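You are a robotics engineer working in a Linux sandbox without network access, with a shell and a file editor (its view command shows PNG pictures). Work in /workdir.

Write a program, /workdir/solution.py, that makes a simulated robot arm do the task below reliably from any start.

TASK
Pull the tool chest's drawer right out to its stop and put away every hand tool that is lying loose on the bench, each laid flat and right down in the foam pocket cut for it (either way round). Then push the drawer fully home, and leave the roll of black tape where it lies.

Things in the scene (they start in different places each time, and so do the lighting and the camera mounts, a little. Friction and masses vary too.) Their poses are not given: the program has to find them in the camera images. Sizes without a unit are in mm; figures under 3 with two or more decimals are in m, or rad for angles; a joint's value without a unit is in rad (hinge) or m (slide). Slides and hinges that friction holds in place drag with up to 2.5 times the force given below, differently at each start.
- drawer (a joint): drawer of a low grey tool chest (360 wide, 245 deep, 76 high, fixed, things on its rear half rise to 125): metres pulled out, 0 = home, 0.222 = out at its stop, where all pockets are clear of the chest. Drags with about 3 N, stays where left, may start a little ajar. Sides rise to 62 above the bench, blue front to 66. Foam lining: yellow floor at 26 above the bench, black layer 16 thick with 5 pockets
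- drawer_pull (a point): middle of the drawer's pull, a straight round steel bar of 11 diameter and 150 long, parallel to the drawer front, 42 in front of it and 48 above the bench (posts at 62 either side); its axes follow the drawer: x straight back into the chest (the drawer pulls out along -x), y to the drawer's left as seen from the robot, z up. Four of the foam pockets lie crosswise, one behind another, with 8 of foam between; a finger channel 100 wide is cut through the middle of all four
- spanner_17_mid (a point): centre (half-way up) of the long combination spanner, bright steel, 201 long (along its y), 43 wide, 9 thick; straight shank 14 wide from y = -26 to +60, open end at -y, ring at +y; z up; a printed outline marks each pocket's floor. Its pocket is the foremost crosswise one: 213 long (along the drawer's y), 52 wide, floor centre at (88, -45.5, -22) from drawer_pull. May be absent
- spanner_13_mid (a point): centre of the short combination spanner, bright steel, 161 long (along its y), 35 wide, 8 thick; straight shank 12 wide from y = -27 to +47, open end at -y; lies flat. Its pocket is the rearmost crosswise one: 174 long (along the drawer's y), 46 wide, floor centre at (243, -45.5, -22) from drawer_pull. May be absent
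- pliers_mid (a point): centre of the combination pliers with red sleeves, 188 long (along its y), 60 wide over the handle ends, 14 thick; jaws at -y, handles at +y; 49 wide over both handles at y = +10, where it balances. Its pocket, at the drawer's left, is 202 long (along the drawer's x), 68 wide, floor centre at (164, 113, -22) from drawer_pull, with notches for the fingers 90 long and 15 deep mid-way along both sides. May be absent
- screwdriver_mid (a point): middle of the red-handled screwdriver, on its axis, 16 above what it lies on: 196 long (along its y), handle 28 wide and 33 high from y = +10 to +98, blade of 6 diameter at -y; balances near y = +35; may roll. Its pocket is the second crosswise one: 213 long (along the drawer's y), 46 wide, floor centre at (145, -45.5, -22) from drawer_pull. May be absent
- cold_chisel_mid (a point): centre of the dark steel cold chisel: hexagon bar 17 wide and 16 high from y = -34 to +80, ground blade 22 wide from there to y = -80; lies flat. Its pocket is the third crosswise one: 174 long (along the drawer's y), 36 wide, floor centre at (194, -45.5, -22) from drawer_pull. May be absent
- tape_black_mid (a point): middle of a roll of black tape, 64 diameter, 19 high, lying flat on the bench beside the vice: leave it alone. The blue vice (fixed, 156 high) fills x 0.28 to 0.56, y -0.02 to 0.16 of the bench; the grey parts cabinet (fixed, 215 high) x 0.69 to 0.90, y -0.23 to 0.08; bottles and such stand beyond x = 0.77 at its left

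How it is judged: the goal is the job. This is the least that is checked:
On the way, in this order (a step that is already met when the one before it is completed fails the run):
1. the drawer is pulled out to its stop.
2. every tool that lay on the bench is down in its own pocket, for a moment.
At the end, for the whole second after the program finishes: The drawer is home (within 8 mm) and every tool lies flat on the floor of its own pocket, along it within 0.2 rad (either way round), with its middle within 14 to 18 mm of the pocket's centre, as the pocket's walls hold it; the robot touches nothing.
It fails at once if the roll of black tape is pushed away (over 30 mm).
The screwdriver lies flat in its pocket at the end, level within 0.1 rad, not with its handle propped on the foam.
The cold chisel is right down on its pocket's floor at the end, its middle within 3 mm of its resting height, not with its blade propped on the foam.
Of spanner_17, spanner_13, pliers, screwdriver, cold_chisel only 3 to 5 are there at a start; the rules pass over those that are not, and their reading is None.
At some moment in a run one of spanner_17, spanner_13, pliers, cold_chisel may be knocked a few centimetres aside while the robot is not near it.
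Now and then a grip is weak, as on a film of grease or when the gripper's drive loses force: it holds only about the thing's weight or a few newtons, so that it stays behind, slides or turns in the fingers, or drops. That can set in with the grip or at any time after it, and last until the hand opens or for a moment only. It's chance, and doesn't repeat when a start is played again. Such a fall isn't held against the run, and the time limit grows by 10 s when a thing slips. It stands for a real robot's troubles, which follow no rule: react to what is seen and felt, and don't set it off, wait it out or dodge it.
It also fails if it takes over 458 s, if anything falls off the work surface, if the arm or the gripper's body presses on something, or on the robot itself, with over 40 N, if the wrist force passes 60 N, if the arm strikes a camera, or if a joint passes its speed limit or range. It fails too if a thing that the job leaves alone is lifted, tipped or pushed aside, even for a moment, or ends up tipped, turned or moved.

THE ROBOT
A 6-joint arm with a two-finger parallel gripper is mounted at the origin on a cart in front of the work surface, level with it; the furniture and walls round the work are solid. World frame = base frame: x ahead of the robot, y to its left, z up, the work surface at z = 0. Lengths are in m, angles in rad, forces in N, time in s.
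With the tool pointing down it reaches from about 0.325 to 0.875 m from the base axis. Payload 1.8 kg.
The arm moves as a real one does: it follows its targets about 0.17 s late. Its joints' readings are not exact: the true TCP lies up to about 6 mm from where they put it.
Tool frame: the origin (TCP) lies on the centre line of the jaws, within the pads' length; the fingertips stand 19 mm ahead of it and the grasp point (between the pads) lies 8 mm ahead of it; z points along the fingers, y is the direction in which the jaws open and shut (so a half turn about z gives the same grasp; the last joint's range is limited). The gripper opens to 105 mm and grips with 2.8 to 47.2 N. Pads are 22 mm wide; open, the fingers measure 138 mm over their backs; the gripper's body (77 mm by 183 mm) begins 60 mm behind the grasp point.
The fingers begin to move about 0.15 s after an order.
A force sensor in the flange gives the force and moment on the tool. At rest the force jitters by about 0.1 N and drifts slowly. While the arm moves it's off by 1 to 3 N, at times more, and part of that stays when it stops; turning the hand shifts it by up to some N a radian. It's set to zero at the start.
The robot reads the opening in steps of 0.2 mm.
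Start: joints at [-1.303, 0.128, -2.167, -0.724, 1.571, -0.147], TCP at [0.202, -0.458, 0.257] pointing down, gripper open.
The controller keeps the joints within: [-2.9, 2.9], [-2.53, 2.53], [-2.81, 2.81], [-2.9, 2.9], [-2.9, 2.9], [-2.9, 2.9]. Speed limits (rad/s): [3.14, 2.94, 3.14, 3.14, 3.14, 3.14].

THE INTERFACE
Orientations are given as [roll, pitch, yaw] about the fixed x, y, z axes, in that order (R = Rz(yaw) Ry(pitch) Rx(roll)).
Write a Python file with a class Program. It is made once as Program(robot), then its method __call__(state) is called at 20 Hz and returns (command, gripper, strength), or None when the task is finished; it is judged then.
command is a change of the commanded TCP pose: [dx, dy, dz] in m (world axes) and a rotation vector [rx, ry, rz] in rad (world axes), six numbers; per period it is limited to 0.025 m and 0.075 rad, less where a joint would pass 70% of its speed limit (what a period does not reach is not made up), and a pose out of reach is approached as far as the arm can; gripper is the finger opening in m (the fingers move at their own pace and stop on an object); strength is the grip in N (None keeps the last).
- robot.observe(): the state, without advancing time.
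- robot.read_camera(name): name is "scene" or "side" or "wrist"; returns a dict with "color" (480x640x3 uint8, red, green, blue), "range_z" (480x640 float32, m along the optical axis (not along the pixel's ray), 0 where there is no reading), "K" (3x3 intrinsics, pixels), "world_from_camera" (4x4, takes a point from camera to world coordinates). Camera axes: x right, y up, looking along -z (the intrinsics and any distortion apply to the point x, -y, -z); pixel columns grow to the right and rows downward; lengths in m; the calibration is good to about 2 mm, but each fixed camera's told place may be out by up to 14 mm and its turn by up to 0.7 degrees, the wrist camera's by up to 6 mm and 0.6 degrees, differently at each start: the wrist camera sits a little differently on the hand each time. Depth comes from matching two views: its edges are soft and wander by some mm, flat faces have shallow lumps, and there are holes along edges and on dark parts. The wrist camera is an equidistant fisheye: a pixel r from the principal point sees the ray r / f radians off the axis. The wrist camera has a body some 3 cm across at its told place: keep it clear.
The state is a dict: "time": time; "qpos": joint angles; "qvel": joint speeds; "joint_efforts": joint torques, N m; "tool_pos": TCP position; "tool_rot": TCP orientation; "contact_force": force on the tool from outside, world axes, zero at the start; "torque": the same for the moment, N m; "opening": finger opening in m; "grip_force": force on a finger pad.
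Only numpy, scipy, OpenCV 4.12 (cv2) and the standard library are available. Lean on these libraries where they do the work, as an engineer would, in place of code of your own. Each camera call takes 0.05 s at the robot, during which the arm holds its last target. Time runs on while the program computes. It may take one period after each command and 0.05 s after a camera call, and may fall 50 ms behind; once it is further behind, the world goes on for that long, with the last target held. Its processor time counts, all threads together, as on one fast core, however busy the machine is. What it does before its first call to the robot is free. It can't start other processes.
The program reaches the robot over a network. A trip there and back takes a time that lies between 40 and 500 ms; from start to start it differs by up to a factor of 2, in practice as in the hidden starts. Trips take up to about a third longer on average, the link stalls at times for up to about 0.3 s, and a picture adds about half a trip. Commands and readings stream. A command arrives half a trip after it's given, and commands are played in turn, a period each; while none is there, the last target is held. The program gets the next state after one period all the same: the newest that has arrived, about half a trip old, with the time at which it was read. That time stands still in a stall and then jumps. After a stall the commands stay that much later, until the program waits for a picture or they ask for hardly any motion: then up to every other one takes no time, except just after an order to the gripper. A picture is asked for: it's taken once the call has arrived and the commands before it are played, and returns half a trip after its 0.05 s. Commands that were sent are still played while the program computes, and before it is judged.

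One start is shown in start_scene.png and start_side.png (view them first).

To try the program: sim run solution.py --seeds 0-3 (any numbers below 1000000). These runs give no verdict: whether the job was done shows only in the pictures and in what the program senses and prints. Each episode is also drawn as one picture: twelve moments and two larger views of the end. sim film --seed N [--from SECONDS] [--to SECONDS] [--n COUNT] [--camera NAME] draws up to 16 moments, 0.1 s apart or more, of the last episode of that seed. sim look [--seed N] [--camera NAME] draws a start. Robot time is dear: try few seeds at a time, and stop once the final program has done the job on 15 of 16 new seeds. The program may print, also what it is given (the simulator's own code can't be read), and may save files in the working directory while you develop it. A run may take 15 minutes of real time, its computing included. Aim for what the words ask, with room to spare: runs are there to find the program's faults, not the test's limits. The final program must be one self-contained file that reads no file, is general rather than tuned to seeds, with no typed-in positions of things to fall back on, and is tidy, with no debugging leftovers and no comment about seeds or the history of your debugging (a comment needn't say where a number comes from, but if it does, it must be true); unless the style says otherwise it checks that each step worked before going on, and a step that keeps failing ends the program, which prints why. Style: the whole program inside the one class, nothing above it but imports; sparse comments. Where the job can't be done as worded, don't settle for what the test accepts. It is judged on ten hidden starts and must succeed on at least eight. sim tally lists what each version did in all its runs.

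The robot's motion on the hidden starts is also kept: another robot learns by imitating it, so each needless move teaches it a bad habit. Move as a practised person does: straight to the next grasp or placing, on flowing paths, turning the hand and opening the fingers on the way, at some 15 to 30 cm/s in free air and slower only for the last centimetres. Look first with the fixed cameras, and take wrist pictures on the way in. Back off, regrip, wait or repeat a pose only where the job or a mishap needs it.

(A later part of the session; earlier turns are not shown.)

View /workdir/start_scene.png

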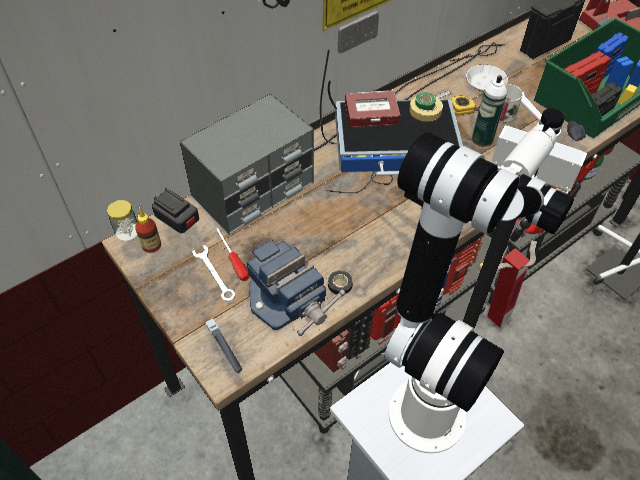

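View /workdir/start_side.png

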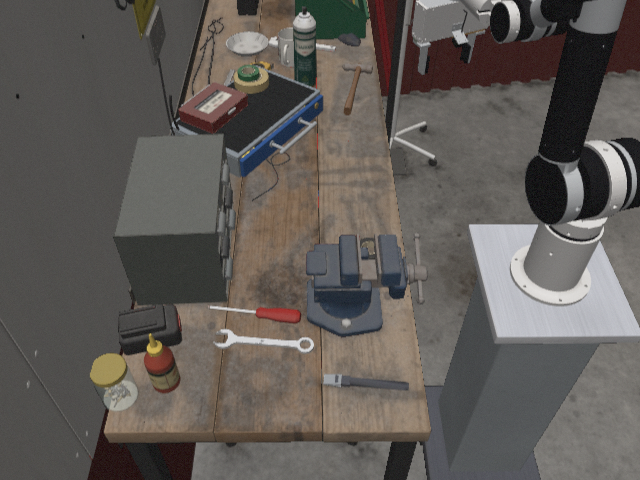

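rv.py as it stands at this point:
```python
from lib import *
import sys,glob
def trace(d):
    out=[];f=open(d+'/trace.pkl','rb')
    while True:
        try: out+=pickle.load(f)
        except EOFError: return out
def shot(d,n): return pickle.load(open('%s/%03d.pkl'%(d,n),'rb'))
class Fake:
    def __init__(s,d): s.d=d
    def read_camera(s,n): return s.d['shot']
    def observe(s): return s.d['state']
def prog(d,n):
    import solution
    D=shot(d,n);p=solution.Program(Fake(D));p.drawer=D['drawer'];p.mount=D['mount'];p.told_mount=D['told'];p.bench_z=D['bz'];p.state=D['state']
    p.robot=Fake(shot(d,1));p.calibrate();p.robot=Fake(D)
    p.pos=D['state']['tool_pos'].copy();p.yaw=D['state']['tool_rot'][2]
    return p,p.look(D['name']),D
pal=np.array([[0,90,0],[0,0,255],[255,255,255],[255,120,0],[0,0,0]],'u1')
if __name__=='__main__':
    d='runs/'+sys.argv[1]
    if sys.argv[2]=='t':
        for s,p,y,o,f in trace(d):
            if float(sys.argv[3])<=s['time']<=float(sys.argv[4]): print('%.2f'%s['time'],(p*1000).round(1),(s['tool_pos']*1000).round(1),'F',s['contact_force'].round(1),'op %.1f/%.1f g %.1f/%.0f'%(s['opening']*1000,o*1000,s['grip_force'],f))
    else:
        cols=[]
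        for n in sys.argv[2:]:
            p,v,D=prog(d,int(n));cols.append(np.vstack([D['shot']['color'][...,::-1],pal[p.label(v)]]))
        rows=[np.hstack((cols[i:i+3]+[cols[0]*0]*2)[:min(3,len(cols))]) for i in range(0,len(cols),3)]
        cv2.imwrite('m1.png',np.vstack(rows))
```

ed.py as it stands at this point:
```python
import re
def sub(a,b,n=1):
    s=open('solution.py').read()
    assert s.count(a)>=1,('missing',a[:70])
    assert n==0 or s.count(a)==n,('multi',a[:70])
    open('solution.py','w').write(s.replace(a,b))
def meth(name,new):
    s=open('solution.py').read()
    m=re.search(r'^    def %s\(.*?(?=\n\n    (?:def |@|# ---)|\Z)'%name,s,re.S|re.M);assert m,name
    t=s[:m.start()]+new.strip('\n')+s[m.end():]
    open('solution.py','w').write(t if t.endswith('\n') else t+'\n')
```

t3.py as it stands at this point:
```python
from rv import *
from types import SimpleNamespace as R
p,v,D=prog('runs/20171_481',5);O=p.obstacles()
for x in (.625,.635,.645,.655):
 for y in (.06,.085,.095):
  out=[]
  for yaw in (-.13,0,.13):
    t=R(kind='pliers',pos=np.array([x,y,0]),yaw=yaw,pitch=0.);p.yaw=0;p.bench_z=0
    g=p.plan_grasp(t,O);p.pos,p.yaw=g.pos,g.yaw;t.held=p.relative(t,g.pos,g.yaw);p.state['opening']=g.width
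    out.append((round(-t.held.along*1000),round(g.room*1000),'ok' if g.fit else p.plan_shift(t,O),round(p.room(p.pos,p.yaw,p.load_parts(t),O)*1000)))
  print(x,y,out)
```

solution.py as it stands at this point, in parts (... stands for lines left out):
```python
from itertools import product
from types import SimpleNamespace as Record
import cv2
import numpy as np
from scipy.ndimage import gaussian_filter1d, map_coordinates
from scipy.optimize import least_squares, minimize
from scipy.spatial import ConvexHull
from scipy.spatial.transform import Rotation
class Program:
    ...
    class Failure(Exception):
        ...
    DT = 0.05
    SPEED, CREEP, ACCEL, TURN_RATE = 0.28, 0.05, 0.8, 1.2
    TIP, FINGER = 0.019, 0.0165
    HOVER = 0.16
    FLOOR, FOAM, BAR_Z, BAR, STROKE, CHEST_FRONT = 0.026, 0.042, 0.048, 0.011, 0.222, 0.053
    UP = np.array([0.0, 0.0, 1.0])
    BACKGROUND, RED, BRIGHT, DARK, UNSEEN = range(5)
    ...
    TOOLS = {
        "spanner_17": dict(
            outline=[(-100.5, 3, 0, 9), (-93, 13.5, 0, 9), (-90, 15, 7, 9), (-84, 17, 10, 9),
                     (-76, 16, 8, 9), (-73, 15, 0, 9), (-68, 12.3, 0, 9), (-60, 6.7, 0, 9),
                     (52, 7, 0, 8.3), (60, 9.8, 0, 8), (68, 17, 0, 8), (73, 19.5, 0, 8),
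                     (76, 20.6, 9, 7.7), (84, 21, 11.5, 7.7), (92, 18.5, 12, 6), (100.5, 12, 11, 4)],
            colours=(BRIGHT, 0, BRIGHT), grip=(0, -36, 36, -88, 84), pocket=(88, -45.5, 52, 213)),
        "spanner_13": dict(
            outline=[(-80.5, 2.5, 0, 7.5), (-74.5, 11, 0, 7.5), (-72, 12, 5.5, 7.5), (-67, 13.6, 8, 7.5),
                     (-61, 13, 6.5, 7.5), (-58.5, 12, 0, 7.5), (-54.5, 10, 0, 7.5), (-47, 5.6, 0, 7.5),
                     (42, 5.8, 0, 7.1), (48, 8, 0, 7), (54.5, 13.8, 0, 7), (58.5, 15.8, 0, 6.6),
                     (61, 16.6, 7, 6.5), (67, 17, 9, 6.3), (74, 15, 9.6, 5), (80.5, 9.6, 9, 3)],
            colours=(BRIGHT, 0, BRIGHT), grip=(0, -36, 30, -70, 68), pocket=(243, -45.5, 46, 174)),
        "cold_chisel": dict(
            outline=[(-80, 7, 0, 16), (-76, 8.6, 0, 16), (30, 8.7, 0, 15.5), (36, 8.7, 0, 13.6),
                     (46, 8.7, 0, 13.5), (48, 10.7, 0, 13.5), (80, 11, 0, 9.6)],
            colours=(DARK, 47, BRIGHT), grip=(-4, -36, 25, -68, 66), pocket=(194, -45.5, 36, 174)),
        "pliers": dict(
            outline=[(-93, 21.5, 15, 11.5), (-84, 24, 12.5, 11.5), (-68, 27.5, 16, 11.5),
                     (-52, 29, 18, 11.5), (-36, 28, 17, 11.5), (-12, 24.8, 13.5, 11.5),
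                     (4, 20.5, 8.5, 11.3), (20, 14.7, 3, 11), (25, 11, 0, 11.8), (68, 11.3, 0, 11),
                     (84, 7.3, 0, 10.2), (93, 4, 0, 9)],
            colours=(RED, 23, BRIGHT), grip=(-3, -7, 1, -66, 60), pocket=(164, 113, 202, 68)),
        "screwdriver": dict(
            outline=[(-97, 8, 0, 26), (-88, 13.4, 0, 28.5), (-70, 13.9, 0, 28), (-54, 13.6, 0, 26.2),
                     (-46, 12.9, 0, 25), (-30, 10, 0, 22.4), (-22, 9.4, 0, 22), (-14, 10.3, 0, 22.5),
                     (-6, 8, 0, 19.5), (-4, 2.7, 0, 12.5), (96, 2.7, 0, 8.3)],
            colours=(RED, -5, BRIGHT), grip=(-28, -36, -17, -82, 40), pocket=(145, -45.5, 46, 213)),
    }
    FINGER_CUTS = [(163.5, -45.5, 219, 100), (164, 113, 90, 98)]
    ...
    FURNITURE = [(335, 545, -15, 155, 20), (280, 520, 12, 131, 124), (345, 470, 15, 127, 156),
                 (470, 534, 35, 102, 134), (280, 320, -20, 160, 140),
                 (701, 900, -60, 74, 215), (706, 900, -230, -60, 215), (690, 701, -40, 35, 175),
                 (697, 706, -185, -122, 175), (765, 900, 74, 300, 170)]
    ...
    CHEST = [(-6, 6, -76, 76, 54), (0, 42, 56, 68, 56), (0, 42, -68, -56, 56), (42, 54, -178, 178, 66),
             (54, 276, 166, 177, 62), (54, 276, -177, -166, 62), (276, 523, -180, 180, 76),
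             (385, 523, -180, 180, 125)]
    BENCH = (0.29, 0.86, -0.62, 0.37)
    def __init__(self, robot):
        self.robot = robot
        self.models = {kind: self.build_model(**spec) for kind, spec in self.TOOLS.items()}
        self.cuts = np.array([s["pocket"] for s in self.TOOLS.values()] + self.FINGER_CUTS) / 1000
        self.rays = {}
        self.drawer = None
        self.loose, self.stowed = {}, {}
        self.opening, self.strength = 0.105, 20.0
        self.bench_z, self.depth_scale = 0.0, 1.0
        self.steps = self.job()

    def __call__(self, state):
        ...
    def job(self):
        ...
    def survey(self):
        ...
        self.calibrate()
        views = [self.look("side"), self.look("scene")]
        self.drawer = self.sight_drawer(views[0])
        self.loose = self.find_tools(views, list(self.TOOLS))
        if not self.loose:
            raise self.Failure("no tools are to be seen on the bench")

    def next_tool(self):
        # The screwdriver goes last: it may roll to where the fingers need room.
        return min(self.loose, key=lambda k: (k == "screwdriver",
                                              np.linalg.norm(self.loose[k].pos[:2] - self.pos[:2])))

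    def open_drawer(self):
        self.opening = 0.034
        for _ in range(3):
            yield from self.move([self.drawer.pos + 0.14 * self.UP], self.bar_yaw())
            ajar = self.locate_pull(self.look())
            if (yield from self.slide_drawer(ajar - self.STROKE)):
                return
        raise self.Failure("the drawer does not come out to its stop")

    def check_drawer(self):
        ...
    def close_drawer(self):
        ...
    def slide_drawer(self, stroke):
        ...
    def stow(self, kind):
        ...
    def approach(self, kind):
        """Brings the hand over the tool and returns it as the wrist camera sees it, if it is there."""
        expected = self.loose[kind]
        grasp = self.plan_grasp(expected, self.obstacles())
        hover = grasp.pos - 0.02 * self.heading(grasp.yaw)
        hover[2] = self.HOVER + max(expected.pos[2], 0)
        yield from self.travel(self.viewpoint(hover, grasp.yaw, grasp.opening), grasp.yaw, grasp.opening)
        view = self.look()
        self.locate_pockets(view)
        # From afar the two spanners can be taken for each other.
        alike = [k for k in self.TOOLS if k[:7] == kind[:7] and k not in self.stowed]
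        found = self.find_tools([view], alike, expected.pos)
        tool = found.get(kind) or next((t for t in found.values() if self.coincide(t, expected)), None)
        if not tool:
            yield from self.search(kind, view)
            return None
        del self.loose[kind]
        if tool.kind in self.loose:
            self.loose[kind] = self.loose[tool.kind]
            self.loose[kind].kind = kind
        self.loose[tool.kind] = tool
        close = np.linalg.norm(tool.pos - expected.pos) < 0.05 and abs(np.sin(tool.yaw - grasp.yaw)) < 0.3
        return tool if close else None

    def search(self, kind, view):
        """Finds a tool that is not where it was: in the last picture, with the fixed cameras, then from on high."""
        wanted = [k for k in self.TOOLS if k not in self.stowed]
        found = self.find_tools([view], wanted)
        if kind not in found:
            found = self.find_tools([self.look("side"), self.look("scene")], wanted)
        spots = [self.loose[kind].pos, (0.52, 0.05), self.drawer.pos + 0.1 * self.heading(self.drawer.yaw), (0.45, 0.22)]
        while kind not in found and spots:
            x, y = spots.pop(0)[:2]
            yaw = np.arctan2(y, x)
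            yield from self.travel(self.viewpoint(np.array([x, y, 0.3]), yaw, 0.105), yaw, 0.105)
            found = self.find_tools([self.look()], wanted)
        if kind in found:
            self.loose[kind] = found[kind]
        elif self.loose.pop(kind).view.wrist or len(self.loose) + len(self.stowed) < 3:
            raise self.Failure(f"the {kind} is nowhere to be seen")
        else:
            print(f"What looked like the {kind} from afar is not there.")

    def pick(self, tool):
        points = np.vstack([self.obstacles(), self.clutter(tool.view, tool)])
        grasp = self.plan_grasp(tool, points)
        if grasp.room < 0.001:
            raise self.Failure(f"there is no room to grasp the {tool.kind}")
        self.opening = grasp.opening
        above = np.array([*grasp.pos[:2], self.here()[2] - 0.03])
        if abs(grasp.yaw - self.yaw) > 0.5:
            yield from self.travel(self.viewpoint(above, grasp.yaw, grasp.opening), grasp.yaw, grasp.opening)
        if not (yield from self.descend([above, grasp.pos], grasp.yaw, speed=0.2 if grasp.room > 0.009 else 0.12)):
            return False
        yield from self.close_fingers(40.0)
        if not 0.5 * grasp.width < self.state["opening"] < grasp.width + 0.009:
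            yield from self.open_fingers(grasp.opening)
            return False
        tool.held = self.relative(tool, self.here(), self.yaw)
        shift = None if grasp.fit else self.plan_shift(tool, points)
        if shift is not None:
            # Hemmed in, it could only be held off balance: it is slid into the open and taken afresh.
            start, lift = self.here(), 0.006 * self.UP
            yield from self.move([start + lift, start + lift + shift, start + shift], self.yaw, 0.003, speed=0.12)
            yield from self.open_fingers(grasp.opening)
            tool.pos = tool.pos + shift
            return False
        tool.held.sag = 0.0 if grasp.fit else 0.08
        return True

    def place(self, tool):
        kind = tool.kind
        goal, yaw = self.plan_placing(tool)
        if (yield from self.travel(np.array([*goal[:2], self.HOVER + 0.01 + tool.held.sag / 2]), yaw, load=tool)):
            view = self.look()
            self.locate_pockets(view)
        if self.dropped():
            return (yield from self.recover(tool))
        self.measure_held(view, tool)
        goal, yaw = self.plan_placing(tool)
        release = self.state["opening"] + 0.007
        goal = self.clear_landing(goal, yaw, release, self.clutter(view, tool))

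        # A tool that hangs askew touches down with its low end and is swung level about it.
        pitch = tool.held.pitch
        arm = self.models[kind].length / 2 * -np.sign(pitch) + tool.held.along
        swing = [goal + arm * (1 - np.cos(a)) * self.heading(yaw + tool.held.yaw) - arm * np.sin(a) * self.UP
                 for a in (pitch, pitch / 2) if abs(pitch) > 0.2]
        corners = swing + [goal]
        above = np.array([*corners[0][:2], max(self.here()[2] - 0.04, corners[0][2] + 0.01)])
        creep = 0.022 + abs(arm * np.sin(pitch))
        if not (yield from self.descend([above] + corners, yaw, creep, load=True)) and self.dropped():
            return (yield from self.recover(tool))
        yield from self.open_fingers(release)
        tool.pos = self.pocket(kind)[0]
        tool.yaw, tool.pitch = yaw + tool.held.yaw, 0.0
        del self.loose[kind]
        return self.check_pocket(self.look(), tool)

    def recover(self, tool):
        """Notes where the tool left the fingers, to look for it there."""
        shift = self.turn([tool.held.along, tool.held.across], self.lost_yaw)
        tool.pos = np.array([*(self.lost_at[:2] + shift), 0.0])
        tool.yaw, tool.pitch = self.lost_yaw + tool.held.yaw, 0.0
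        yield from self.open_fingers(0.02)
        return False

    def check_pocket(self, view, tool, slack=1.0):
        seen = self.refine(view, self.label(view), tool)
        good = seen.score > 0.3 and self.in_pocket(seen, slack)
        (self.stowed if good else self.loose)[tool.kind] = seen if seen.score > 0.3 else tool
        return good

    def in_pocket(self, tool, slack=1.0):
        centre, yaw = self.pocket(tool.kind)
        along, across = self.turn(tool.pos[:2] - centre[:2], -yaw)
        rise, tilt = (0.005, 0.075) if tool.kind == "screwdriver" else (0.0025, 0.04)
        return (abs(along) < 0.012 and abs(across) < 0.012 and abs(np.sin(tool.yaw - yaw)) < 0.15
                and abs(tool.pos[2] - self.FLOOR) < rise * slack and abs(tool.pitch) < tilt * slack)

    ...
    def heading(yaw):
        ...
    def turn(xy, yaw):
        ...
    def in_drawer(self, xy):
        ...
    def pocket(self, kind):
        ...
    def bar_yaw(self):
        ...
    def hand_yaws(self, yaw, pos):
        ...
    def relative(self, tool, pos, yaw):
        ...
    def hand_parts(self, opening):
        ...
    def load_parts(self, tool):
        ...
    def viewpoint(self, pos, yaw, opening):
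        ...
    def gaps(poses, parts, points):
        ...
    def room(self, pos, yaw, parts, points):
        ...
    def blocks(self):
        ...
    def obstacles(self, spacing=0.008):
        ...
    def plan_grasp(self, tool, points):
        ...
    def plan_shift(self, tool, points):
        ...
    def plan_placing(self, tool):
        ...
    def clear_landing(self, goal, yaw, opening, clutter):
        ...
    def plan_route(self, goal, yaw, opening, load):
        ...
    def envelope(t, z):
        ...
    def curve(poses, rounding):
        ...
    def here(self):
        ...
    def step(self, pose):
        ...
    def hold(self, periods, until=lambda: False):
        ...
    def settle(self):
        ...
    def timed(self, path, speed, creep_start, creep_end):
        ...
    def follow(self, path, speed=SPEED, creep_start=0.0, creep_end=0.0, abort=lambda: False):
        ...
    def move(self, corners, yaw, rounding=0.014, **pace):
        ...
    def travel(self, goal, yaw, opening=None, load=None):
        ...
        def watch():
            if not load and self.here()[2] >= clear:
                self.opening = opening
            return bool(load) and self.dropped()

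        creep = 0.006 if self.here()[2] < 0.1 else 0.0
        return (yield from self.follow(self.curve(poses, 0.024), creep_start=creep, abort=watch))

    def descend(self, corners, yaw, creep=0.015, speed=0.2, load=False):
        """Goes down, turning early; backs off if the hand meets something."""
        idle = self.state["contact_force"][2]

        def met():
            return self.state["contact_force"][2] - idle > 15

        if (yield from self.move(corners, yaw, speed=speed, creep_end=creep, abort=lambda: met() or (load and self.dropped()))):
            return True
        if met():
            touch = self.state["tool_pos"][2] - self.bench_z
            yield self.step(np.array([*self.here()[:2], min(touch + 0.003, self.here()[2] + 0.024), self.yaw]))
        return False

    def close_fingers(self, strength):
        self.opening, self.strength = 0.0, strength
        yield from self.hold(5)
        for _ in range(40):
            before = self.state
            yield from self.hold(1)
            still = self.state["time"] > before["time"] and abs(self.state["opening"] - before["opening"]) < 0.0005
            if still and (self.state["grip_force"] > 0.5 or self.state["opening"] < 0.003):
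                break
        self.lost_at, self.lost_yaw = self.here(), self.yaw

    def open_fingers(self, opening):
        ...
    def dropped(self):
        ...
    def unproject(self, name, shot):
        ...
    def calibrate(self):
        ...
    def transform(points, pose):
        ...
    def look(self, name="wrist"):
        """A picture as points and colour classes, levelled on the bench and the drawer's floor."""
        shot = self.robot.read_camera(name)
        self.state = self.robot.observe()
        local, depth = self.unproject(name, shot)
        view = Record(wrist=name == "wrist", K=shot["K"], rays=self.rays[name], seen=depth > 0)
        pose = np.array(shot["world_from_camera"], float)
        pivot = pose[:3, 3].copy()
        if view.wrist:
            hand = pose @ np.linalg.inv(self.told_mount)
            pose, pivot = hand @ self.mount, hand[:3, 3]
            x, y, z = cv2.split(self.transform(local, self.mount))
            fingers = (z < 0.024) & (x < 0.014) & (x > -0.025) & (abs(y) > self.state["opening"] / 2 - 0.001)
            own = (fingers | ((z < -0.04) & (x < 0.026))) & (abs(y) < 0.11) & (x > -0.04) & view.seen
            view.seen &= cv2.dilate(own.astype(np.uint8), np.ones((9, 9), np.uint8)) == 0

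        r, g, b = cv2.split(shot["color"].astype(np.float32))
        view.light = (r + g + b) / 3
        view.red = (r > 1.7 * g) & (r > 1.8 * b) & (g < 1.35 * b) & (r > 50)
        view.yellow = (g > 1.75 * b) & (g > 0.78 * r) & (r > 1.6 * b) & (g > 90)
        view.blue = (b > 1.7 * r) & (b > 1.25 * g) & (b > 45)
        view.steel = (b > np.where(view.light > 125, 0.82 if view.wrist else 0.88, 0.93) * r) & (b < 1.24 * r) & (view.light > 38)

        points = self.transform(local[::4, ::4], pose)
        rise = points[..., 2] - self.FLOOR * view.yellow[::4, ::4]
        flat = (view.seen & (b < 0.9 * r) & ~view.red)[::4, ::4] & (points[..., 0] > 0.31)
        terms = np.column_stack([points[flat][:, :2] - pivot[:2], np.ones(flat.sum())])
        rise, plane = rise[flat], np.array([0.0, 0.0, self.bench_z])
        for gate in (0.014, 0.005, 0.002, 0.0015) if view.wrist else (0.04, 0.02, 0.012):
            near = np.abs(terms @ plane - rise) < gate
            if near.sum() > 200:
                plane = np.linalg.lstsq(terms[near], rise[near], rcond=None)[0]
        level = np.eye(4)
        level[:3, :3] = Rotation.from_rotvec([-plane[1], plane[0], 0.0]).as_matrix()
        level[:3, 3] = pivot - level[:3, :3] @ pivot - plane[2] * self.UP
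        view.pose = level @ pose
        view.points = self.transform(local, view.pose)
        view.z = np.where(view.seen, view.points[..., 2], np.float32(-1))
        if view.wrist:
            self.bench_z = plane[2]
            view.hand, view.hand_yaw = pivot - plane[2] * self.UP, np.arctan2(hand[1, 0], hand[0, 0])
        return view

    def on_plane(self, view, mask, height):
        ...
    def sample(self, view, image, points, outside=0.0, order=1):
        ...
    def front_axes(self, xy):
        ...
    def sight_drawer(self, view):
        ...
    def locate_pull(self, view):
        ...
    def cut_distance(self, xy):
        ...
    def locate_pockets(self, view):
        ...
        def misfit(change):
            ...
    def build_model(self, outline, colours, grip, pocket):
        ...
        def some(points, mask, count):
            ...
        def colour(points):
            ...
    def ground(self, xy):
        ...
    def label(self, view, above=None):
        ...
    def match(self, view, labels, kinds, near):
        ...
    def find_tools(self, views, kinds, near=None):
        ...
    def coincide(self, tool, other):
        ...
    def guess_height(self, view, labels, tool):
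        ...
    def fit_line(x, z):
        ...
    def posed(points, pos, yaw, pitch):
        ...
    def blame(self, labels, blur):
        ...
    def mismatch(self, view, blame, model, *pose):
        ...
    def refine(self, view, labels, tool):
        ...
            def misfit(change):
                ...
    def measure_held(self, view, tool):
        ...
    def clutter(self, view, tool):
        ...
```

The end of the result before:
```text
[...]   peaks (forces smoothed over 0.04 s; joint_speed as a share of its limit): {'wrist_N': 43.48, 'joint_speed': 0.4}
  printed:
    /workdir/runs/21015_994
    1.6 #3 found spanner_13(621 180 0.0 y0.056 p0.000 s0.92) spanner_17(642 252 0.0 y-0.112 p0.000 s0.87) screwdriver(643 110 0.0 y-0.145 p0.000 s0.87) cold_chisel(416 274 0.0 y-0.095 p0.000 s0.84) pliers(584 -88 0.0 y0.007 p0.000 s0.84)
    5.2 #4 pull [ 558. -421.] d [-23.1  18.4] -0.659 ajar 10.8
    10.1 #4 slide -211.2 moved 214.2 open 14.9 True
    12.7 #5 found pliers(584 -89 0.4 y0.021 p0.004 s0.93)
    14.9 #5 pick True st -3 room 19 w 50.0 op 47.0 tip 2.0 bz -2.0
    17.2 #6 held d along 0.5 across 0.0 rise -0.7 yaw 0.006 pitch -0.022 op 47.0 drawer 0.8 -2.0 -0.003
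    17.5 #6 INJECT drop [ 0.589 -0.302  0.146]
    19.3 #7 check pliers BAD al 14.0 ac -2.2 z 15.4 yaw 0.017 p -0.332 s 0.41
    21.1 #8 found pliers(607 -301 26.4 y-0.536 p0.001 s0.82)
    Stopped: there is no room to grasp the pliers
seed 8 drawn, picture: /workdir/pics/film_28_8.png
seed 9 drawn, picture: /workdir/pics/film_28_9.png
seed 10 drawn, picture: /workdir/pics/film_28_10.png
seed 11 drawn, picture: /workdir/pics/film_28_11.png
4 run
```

```bash
cd /workdir; cat > mv.py <<'E'
from rv import *
cols=[]
for a in sys.argv[1:]:
    d,n=a.split(':');p,v,D=prog('runs/'+d,int(n));cols.append(np.vstack([D['shot']['color'][...,::-1],pal[p.label(v)]]))
rows=[np.hstack((cols[i:i+3]+[cols[0]*0]*2)[:min(3,len(cols))]) for i in range(0,len(cols),3)]
cv2.imwrite('m1.png',np.vstack(rows))
E
python3 mv.py 21015_516:25 21015_516:28 21015_516:33 21014_435:7 21015_994:7 21015_994:8; python3 rv.py 21015_994 t 17.5 19.4 | awk 'NR%2';python3 rv.py 21015_246 t 56.2 57.6 | awk 'NR%2'
```

View /workdir/m1.png

```text
17.52 [ 588.7 -302.1  143.3] [ 587.4 -301.9  168. ] F [ 1.1  0.2 -2.3] op 47.0/0.0 g 39.2/40
17.61 [ 588.8 -302.8  123.4] [ 587.3 -302.2  167.9] F [ 1.3  0.1 -2.2] op 47.0/0.0 g 39.2/40
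17.72 [ 588.9 -303.   103.5] [ 587.2 -302.3  167.8] F [ 1.4  0.3 -2.4] op 47.0/0.0 g 39.2/40
17.82 [ 588.9 -303.    84.5] [ 587.1 -302.4  167. ] F [ 1.2  0.2 -1.7] op 47.0/0.0 g 39.2/40
17.90 [ 588.9 -303.    72.4] [ 586.8 -302.3  164.1] F [ 0.3  0.1 -1.3] op 47.0/0.0 g 39.2/40
18.02 [ 588.9 -303.    66.8] [ 590.  -305.   155.9] F [ 0.9 -0.4 -0.8] op 47.0/0.0 g 39.2/40
18.12 [ 588.9 -303.    61.8] [ 591.3 -306.7  140.4] F [ 0.  -0.4  0.6] op 51.9/0.0 g 0.0/40
18.22 [ 588.9 -303.    56.8] [ 591.1 -306.9  121.8] F [ 0.2  0.7 -0.4] op 52.9/0.0 g 0.0/40
18.32 [ 588.9 -303.    51.8] [ 590.8 -307.    99.8] F [ 1.   0.1 -0. ] op 49.8/0.0 g 0.0/40
18.41 [ 588.9 -303.    47.3] [ 590.2 -306.6   85. ] F [ 1.  -0.4 -0.3] op 36.8/0.0 g 0.0/40
18.52 [ 588.9 -303.    46.1] [ 589.2 -306.    72.1] F [ 0.9 -0.5 -0.4] op 16.7/54.0 g 0.0/40
18.62 [ 588.9 -303.    46.1] [ 588.8 -305.7   66.2] F [0.6 0.2 0.2] op 2.6/54.0 g 0.0/40
18.72 [ 588.9 -303.    46.1] [ 588.8 -305.7   62.1] F [1.2 0.2 0.5] op 0.4/54.0 g 0.0/40
56.22 [610.5  12.6  17.9] [610.4  12.3  23.8] F [8.9 1.8 0.5] op 32.0/0.0 g 0.0/40
56.32 [610.5  12.6  17.9] [610.4  12.3  20. ] F [8.3 2.1 0.7] op 32.0/0.0 g 0.0/40
56.41 [610.5  12.6  17.9] [610.1  12.3  17.9] F [8.4 2.  0.3] op 28.9/0.0 g 0.0/40
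56.51 [610.5  12.6  17.9] [610.3  12.3  17.8] F [10.   2.6 -1.8] op 13.7/0.0 g 40.3/40
56.61 [610.5  12.6  20.9] [610.3  12.3  17.8] F [ 8.8  2.2 -1.3] op 13.5/0.0 g 40.0/40
56.72 [610.5  12.6  26.7] [610.3  12.3  17.8] F [ 8.5  1.6 -0.1] op 13.7/0.0 g 23.1/40
56.82 [610.5  12.6  39.2] [610.3  12.3  17.8] F [ 8.5  2.  -0.4] op 13.9/0.0 g 22.0/40
56.92 [610.5  12.6  59.5] [610.3  12.3  17.8] F [ 8.4  1.6 -0. ] op 13.9/0.0 g 22.0/40
57.02 [610.4  12.4  86.5] [610.3  12.3  17.8] F [8.4 1.9 0.2] op 13.9/0.0 g 22.0/40
57.12 [609.8  10.9 111. ] [610.5  12.3  18.3] F [ 8.3  2.1 -2. ] op 13.9/0.0 g 22.0/40
57.22 [607.4   5.6 126.8] [610.9  12.2  23.5] F [ 8.7  2.3 -2.2] op 13.5/0.0 g 22.0/40
57.32 [603.6  -3.3 134.8] [613.2  12.   38.4] F [ 9.7  2.3 -0.3] op 2.4/0.0 g 0.0/40
57.42 [601.2  -9.  137.3] [614.   11.9  59. ] F [ 9.3  2.  -0.9] op 0.4/0.0 g 0.0/40
57.50 [601.2  -9.  137.3] [614.5  11.9  80.3] F [ 9.2  1.4 -0.9] op 0.4/20.0 g 0.0/40
```

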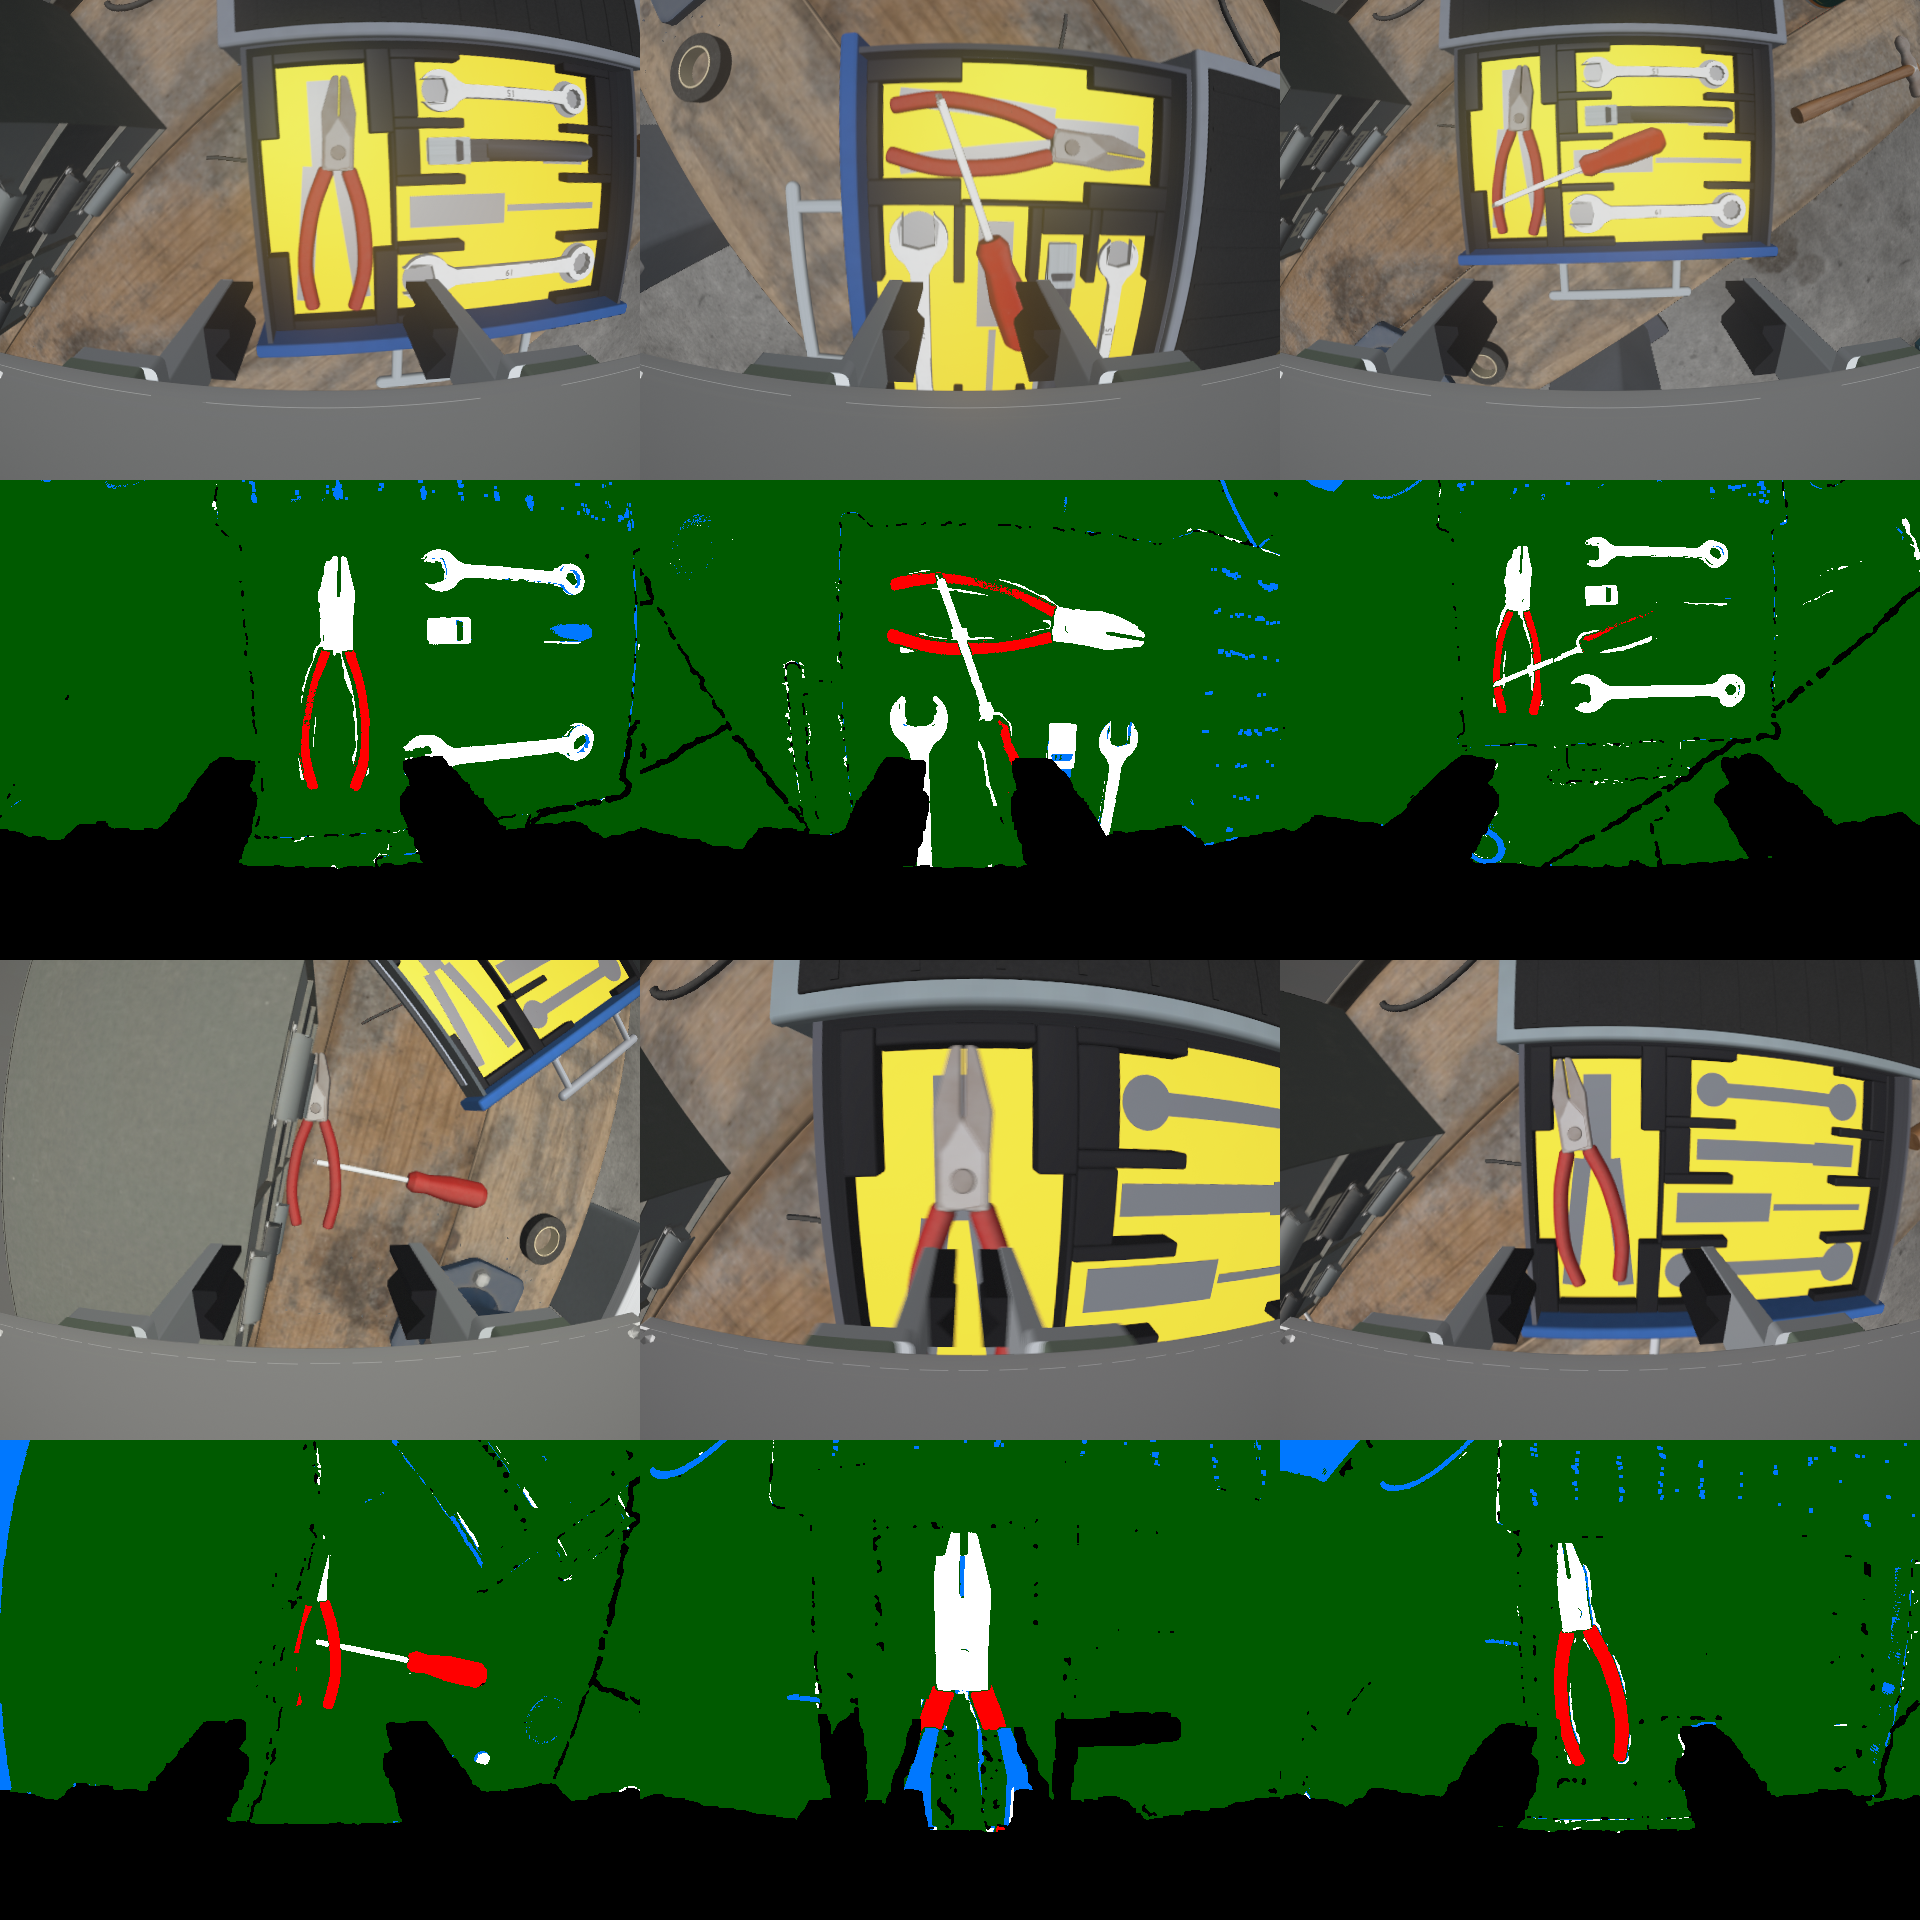

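```bash
cd /workdir; cat > e.py <<'E'
from ed import *
sub('(r > 1.7 * g) & (r > 1.8 * b) & (g < 1.35 * b) & (r > 50)','(r > 1.65 * g) & (r > 1.8 * b) & (r > 50)')
sub('''        view.steel = (b > np.where(view.light > 125, 0.82 if view.wrist else 0.88, 0.93) * r) &''','''        neutral = 0.8 if view.wrist else np.where(view.light > 125, 0.88, 0.93)
        view.steel = (b > neutral * r) &''')
meth('next_tool','''
    def next_tool(self):
        """Nearest first, but the chisel, which can roll off, leads, and the screwdriver, which rolls in its pocket, is last."""
        def rank(tool):
            return (self.hemmed.get(tool.kind, 0), tool.kind != "cold_chisel", tool.kind == "screwdriver",
                    np.linalg.norm(tool.pos[:2] - self.pos[:2]))

        return min(self.loose.values(), key=rank).kind
''')
sub('self.loose, self.stowed = {}, {}','self.loose, self.stowed, self.hemmed = {}, {}, {}')
sub('''            raise self.Failure(f"there is no room to grasp the {tool.kind}")
''','''            self.hemmed[tool.kind] = self.hemmed.get(tool.kind, 0) + 1
            if self.hemmed[tool.kind] > 2:
                raise self.Failure(f"there is no room to grasp the {tool.kind}")
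            return False
''')
sub('np.linalg.norm(tool.pos - expected.pos) < 0.05 and abs(np.sin(tool.yaw - grasp.yaw)) < 0.3','(np.linalg.norm(tool.pos[:2] - expected.pos[:2]) < 0.05 and tool.pos[2] - expected.pos[2] < 0.05\n                 and abs(np.sin(tool.yaw - grasp.yaw)) < 0.3)')
meth('place','''
    def place(self, tool):
        goal, yaw = self.plan_placing(tool)
        hover = np.array([*goal[:2], self.HOVER + 0.01 + tool.held.sag / 2])
        if not (yield from self.travel(hover, yaw, load=tool)):
            return
        view = self.look()
        if self.dropped(tool):
            return
        self.locate_pockets(view)
        self.measure_held(view, tool)
        goal, yaw = self.plan_placing(tool)
        release = self.state["opening"] + 0.007
        goal = self.clear_landing(goal, yaw, release, self.clutter(view, tool))

        # A tool that hangs askew touches down with its low end and is swung level about it.
        held = tool.held
        arm = held.along * np.cos(held.yaw) - self.models[tool.kind].length / 2 * np.sign(held.pitch)
        swing = [goal + arm * ((1 - np.cos(a)) * self.heading(yaw + held.yaw) - np.sin(a) * self.UP)
                 for a in (held.pitch, held.pitch / 2) if abs(held.pitch) > 0.2]
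        corners = swing + [goal]
        above = np.array([*corners[0][:2], max(self.here()[2] - 0.03, corners[0][2] + 0.01)])
        landed = yield from self.descend([above] + corners, yaw, 0.022 + abs(arm * np.sin(held.pitch)), load=tool)
        if self.dropped(tool):
            return
        yield from self.open_fingers(release)
        tool.pos, tool.yaw, tool.pitch = self.pocket(tool.kind)[0], yaw + held.yaw, 0.0
        if landed:
            self.check_pocket(self.look(), self.loose.pop(tool.kind))
''')
s=open('solution.py').read()
a=s.index('    def recover(');b=s.index('    def check_pocket(')
open('solution.py','w').write(s[:a]+s[b:])
meth('dropped','''
    def dropped(self, tool):
        """Whether the tool has left the fingers. While it has not, its place is kept up to date."""
        opening, force = self.state["opening"], self.state["grip_force"]
        if opening < 0.003 or (force < 0.3 and opening < tool.width - 0.003):
            return True
        if force >= 0.3:
            yaw = self.yaw + np.sin(self.state["tool_rot"][2] - self.yaw)
            tool.pos = np.array([*(self.state["tool_pos"][:2] + self.turn([tool.held.along, tool.held.across], yaw)), 0.0])
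            tool.yaw, tool.pitch = yaw + tool.held.yaw, 0.0
        return False
''')
sub('''        self.lost_at, self.lost_yaw = self.here(), self.yaw
''','')
sub('tool.held = self.relative(tool, self.here(), self.yaw)\n','tool.held, tool.width = self.relative(tool, self.here(), self.yaw), self.state["opening"]\n')
sub('bool(load) and self.dropped()','bool(load) and self.dropped(load)')
sub('(load and self.dropped())','(load and self.dropped(load))')
sub('speed=0.2, load=False','speed=0.2, load=None')
sub('''(abs(along) < 0.012 and abs(across) < 0.012 and abs(np.sin(tool.yaw - yaw)) < 0.15''','''(np.hypot(along, across) < 0.0135 and abs(np.sin(tool.yaw - yaw)) < 0.18''')
sub('''        along, across = self.turn(tool.pos[:2] - centre[:2], -yaw)
        rise, tilt''','''        rise, tilt''')
sub('np.hypot(along, across) < 0.0135','np.linalg.norm(tool.pos[:2] - centre[:2]) < 0.014')
E
python3 e.py; python3 - <<'E'
s=open('/workdir/wrap.txt').read()
a=s.index('    def recover(');b=s.index('    def search(')
s=s[:a]+'''    def dropped(s, t):
        r = super().dropped(t)
        if r: s.P('DROPPED', t.kind, t.pos.round(3))
        if not r and s.state['grip_force'] < 33 and not getattr(t, 'w', 0): t.w = 1; s.P('WEAK', round(s.state['grip_force'], 1))
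        return r
'''+s[b:]
open('/workdir/wrap.txt','w').write(s)
E
cat > t5.py <<'E'
from rv import *
from types import SimpleNamespace as R
from collections import Counter
p,v,D=prog('runs/20171_481',5);O=p.obstacles();rng=np.random.default_rng(0)
slots=np.array(((.588,-.09),(.638,.098),(.634,.177),(.657,.263),(.42,.274)))
def pts(t):
    m=p.models[t.kind];q=m.rim.copy();q[:,2]=np.interp(q[:,0],m.outline[:,0],m.outline[:,3]);return p.posed(q,t.pos,t.yaw,0)[::2]
from scipy.spatial import cKDTree
C=Counter();bad=[]
for it in range(400):
    ks=rng.permutation(list(p.TOOLS));T=[R(kind=k,pos=np.array([*(s+rng.uniform(-.008,.008,2)),0]),yaw=rng.uniform(-.13,.13),pitch=0.) for k,s in zip(ks,slots)]
    T=[T[i] for i in rng.permutation(5)[:4]];t=next(t for t in T if t.kind!='screwdriver')
    tree=cKDTree(np.vstack([p.obstacles(.003)]+[pts(o) for o in T if o is not t])[:,:2])
    d=p.heading(rng.uniform(0,6.3))*rng.uniform(.02,.07)/20;dy=rng.uniform(-.45,.45)/20
    for i in range(20):
        for dd,yy in ((d,dy),(d,0),(d*[0,1,0],0),(d*[1,0,0],0)):
            n=R(kind=t.kind,pos=t.pos+dd,yaw=t.yaw+yy,pitch=0.)
            if tree.query(pts(n)[:,:2])[0].min()>min(.002,tree.query(pts(t)[:,:2])[0].min()-1e-5): t.pos,t.yaw=n.pos,n.yaw;break
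    left=list(T);res='ok'
    while left:
        for u in left:
            P=np.vstack([O]+[pts(o) for o in left if o is not u]);p.yaw=0;p.bench_z=0;g=p.plan_grasp(u,P)
            if g.room>=.001:
                if not g.fit:
                    p.pos,p.yaw=g.pos,g.yaw;u.held=p.relative(u,g.pos,g.yaw);p.state['opening']=g.width
                    res='shift' if p.plan_shift(u,P) is not None else 'carry unfit '+u.kind
                if g.room<.003: C['tight']+=1
                left=[o for o in left if o is not u];break
        else: res='stuck';bad.append([(o.kind,o.pos[:2].round(3),round(o.yaw,2)) for o in left]);break
    C[res]+=1
print(C);[print(b) for b in bad]
E
OMP_NUM_THREADS=1 python3 t5.py; python3 mv.py 21015_516:28 21015_516:33 20171_369:11
```

View /workdir/m1.png

```text
Counter({'ok': 342, 'shift': 36, 'tight': 11, 'carry unfit pliers': 10, 'stuck': 9, 'carry unfit spanner_17': 1, 'carry unfit spanner_13': 1, 'carry unfit cold_chisel': 1})
[(np.str_('cold_chisel'), array([0.656, 0.129]), 0.3), (np.str_('spanner_17'), array([0.636, 0.097]), 0.12)]
[(np.str_('pliers'), array([0.672, 0.153]), 0.27), (np.str_('cold_chisel'), array([0.645, 0.098]), 0.09)]
[(np.str_('spanner_17'), array([0.403, 0.212]), -0.02)]
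[(np.str_('spanner_13'), array([0.626, 0.136]), 0.11), (np.str_('pliers'), array([0.634, 0.178]), -0.1)]
[(np.str_('cold_chisel'), array([0.627, 0.128]), -0.1), (np.str_('spanner_13'), array([0.633, 0.098]), -0.09)]
[(np.str_('cold_chisel'), array([0.67 , 0.131]), 0.05), (np.str_('pliers'), array([0.641, 0.09 ]), 0.06)]
[(np.str_('pliers'), array([0.665, 0.154]), 0.13), (np.str_('cold_chisel'), array([0.632, 0.106]), 0.01)]
[(np.str_('pliers'), array([0.67 , 0.212]), -0.12), (np.str_('spanner_13'), array([0.662, 0.261]), -0.12)]
[(np.str_('pliers'), array([0.421, 0.217]), 0.01)]
```

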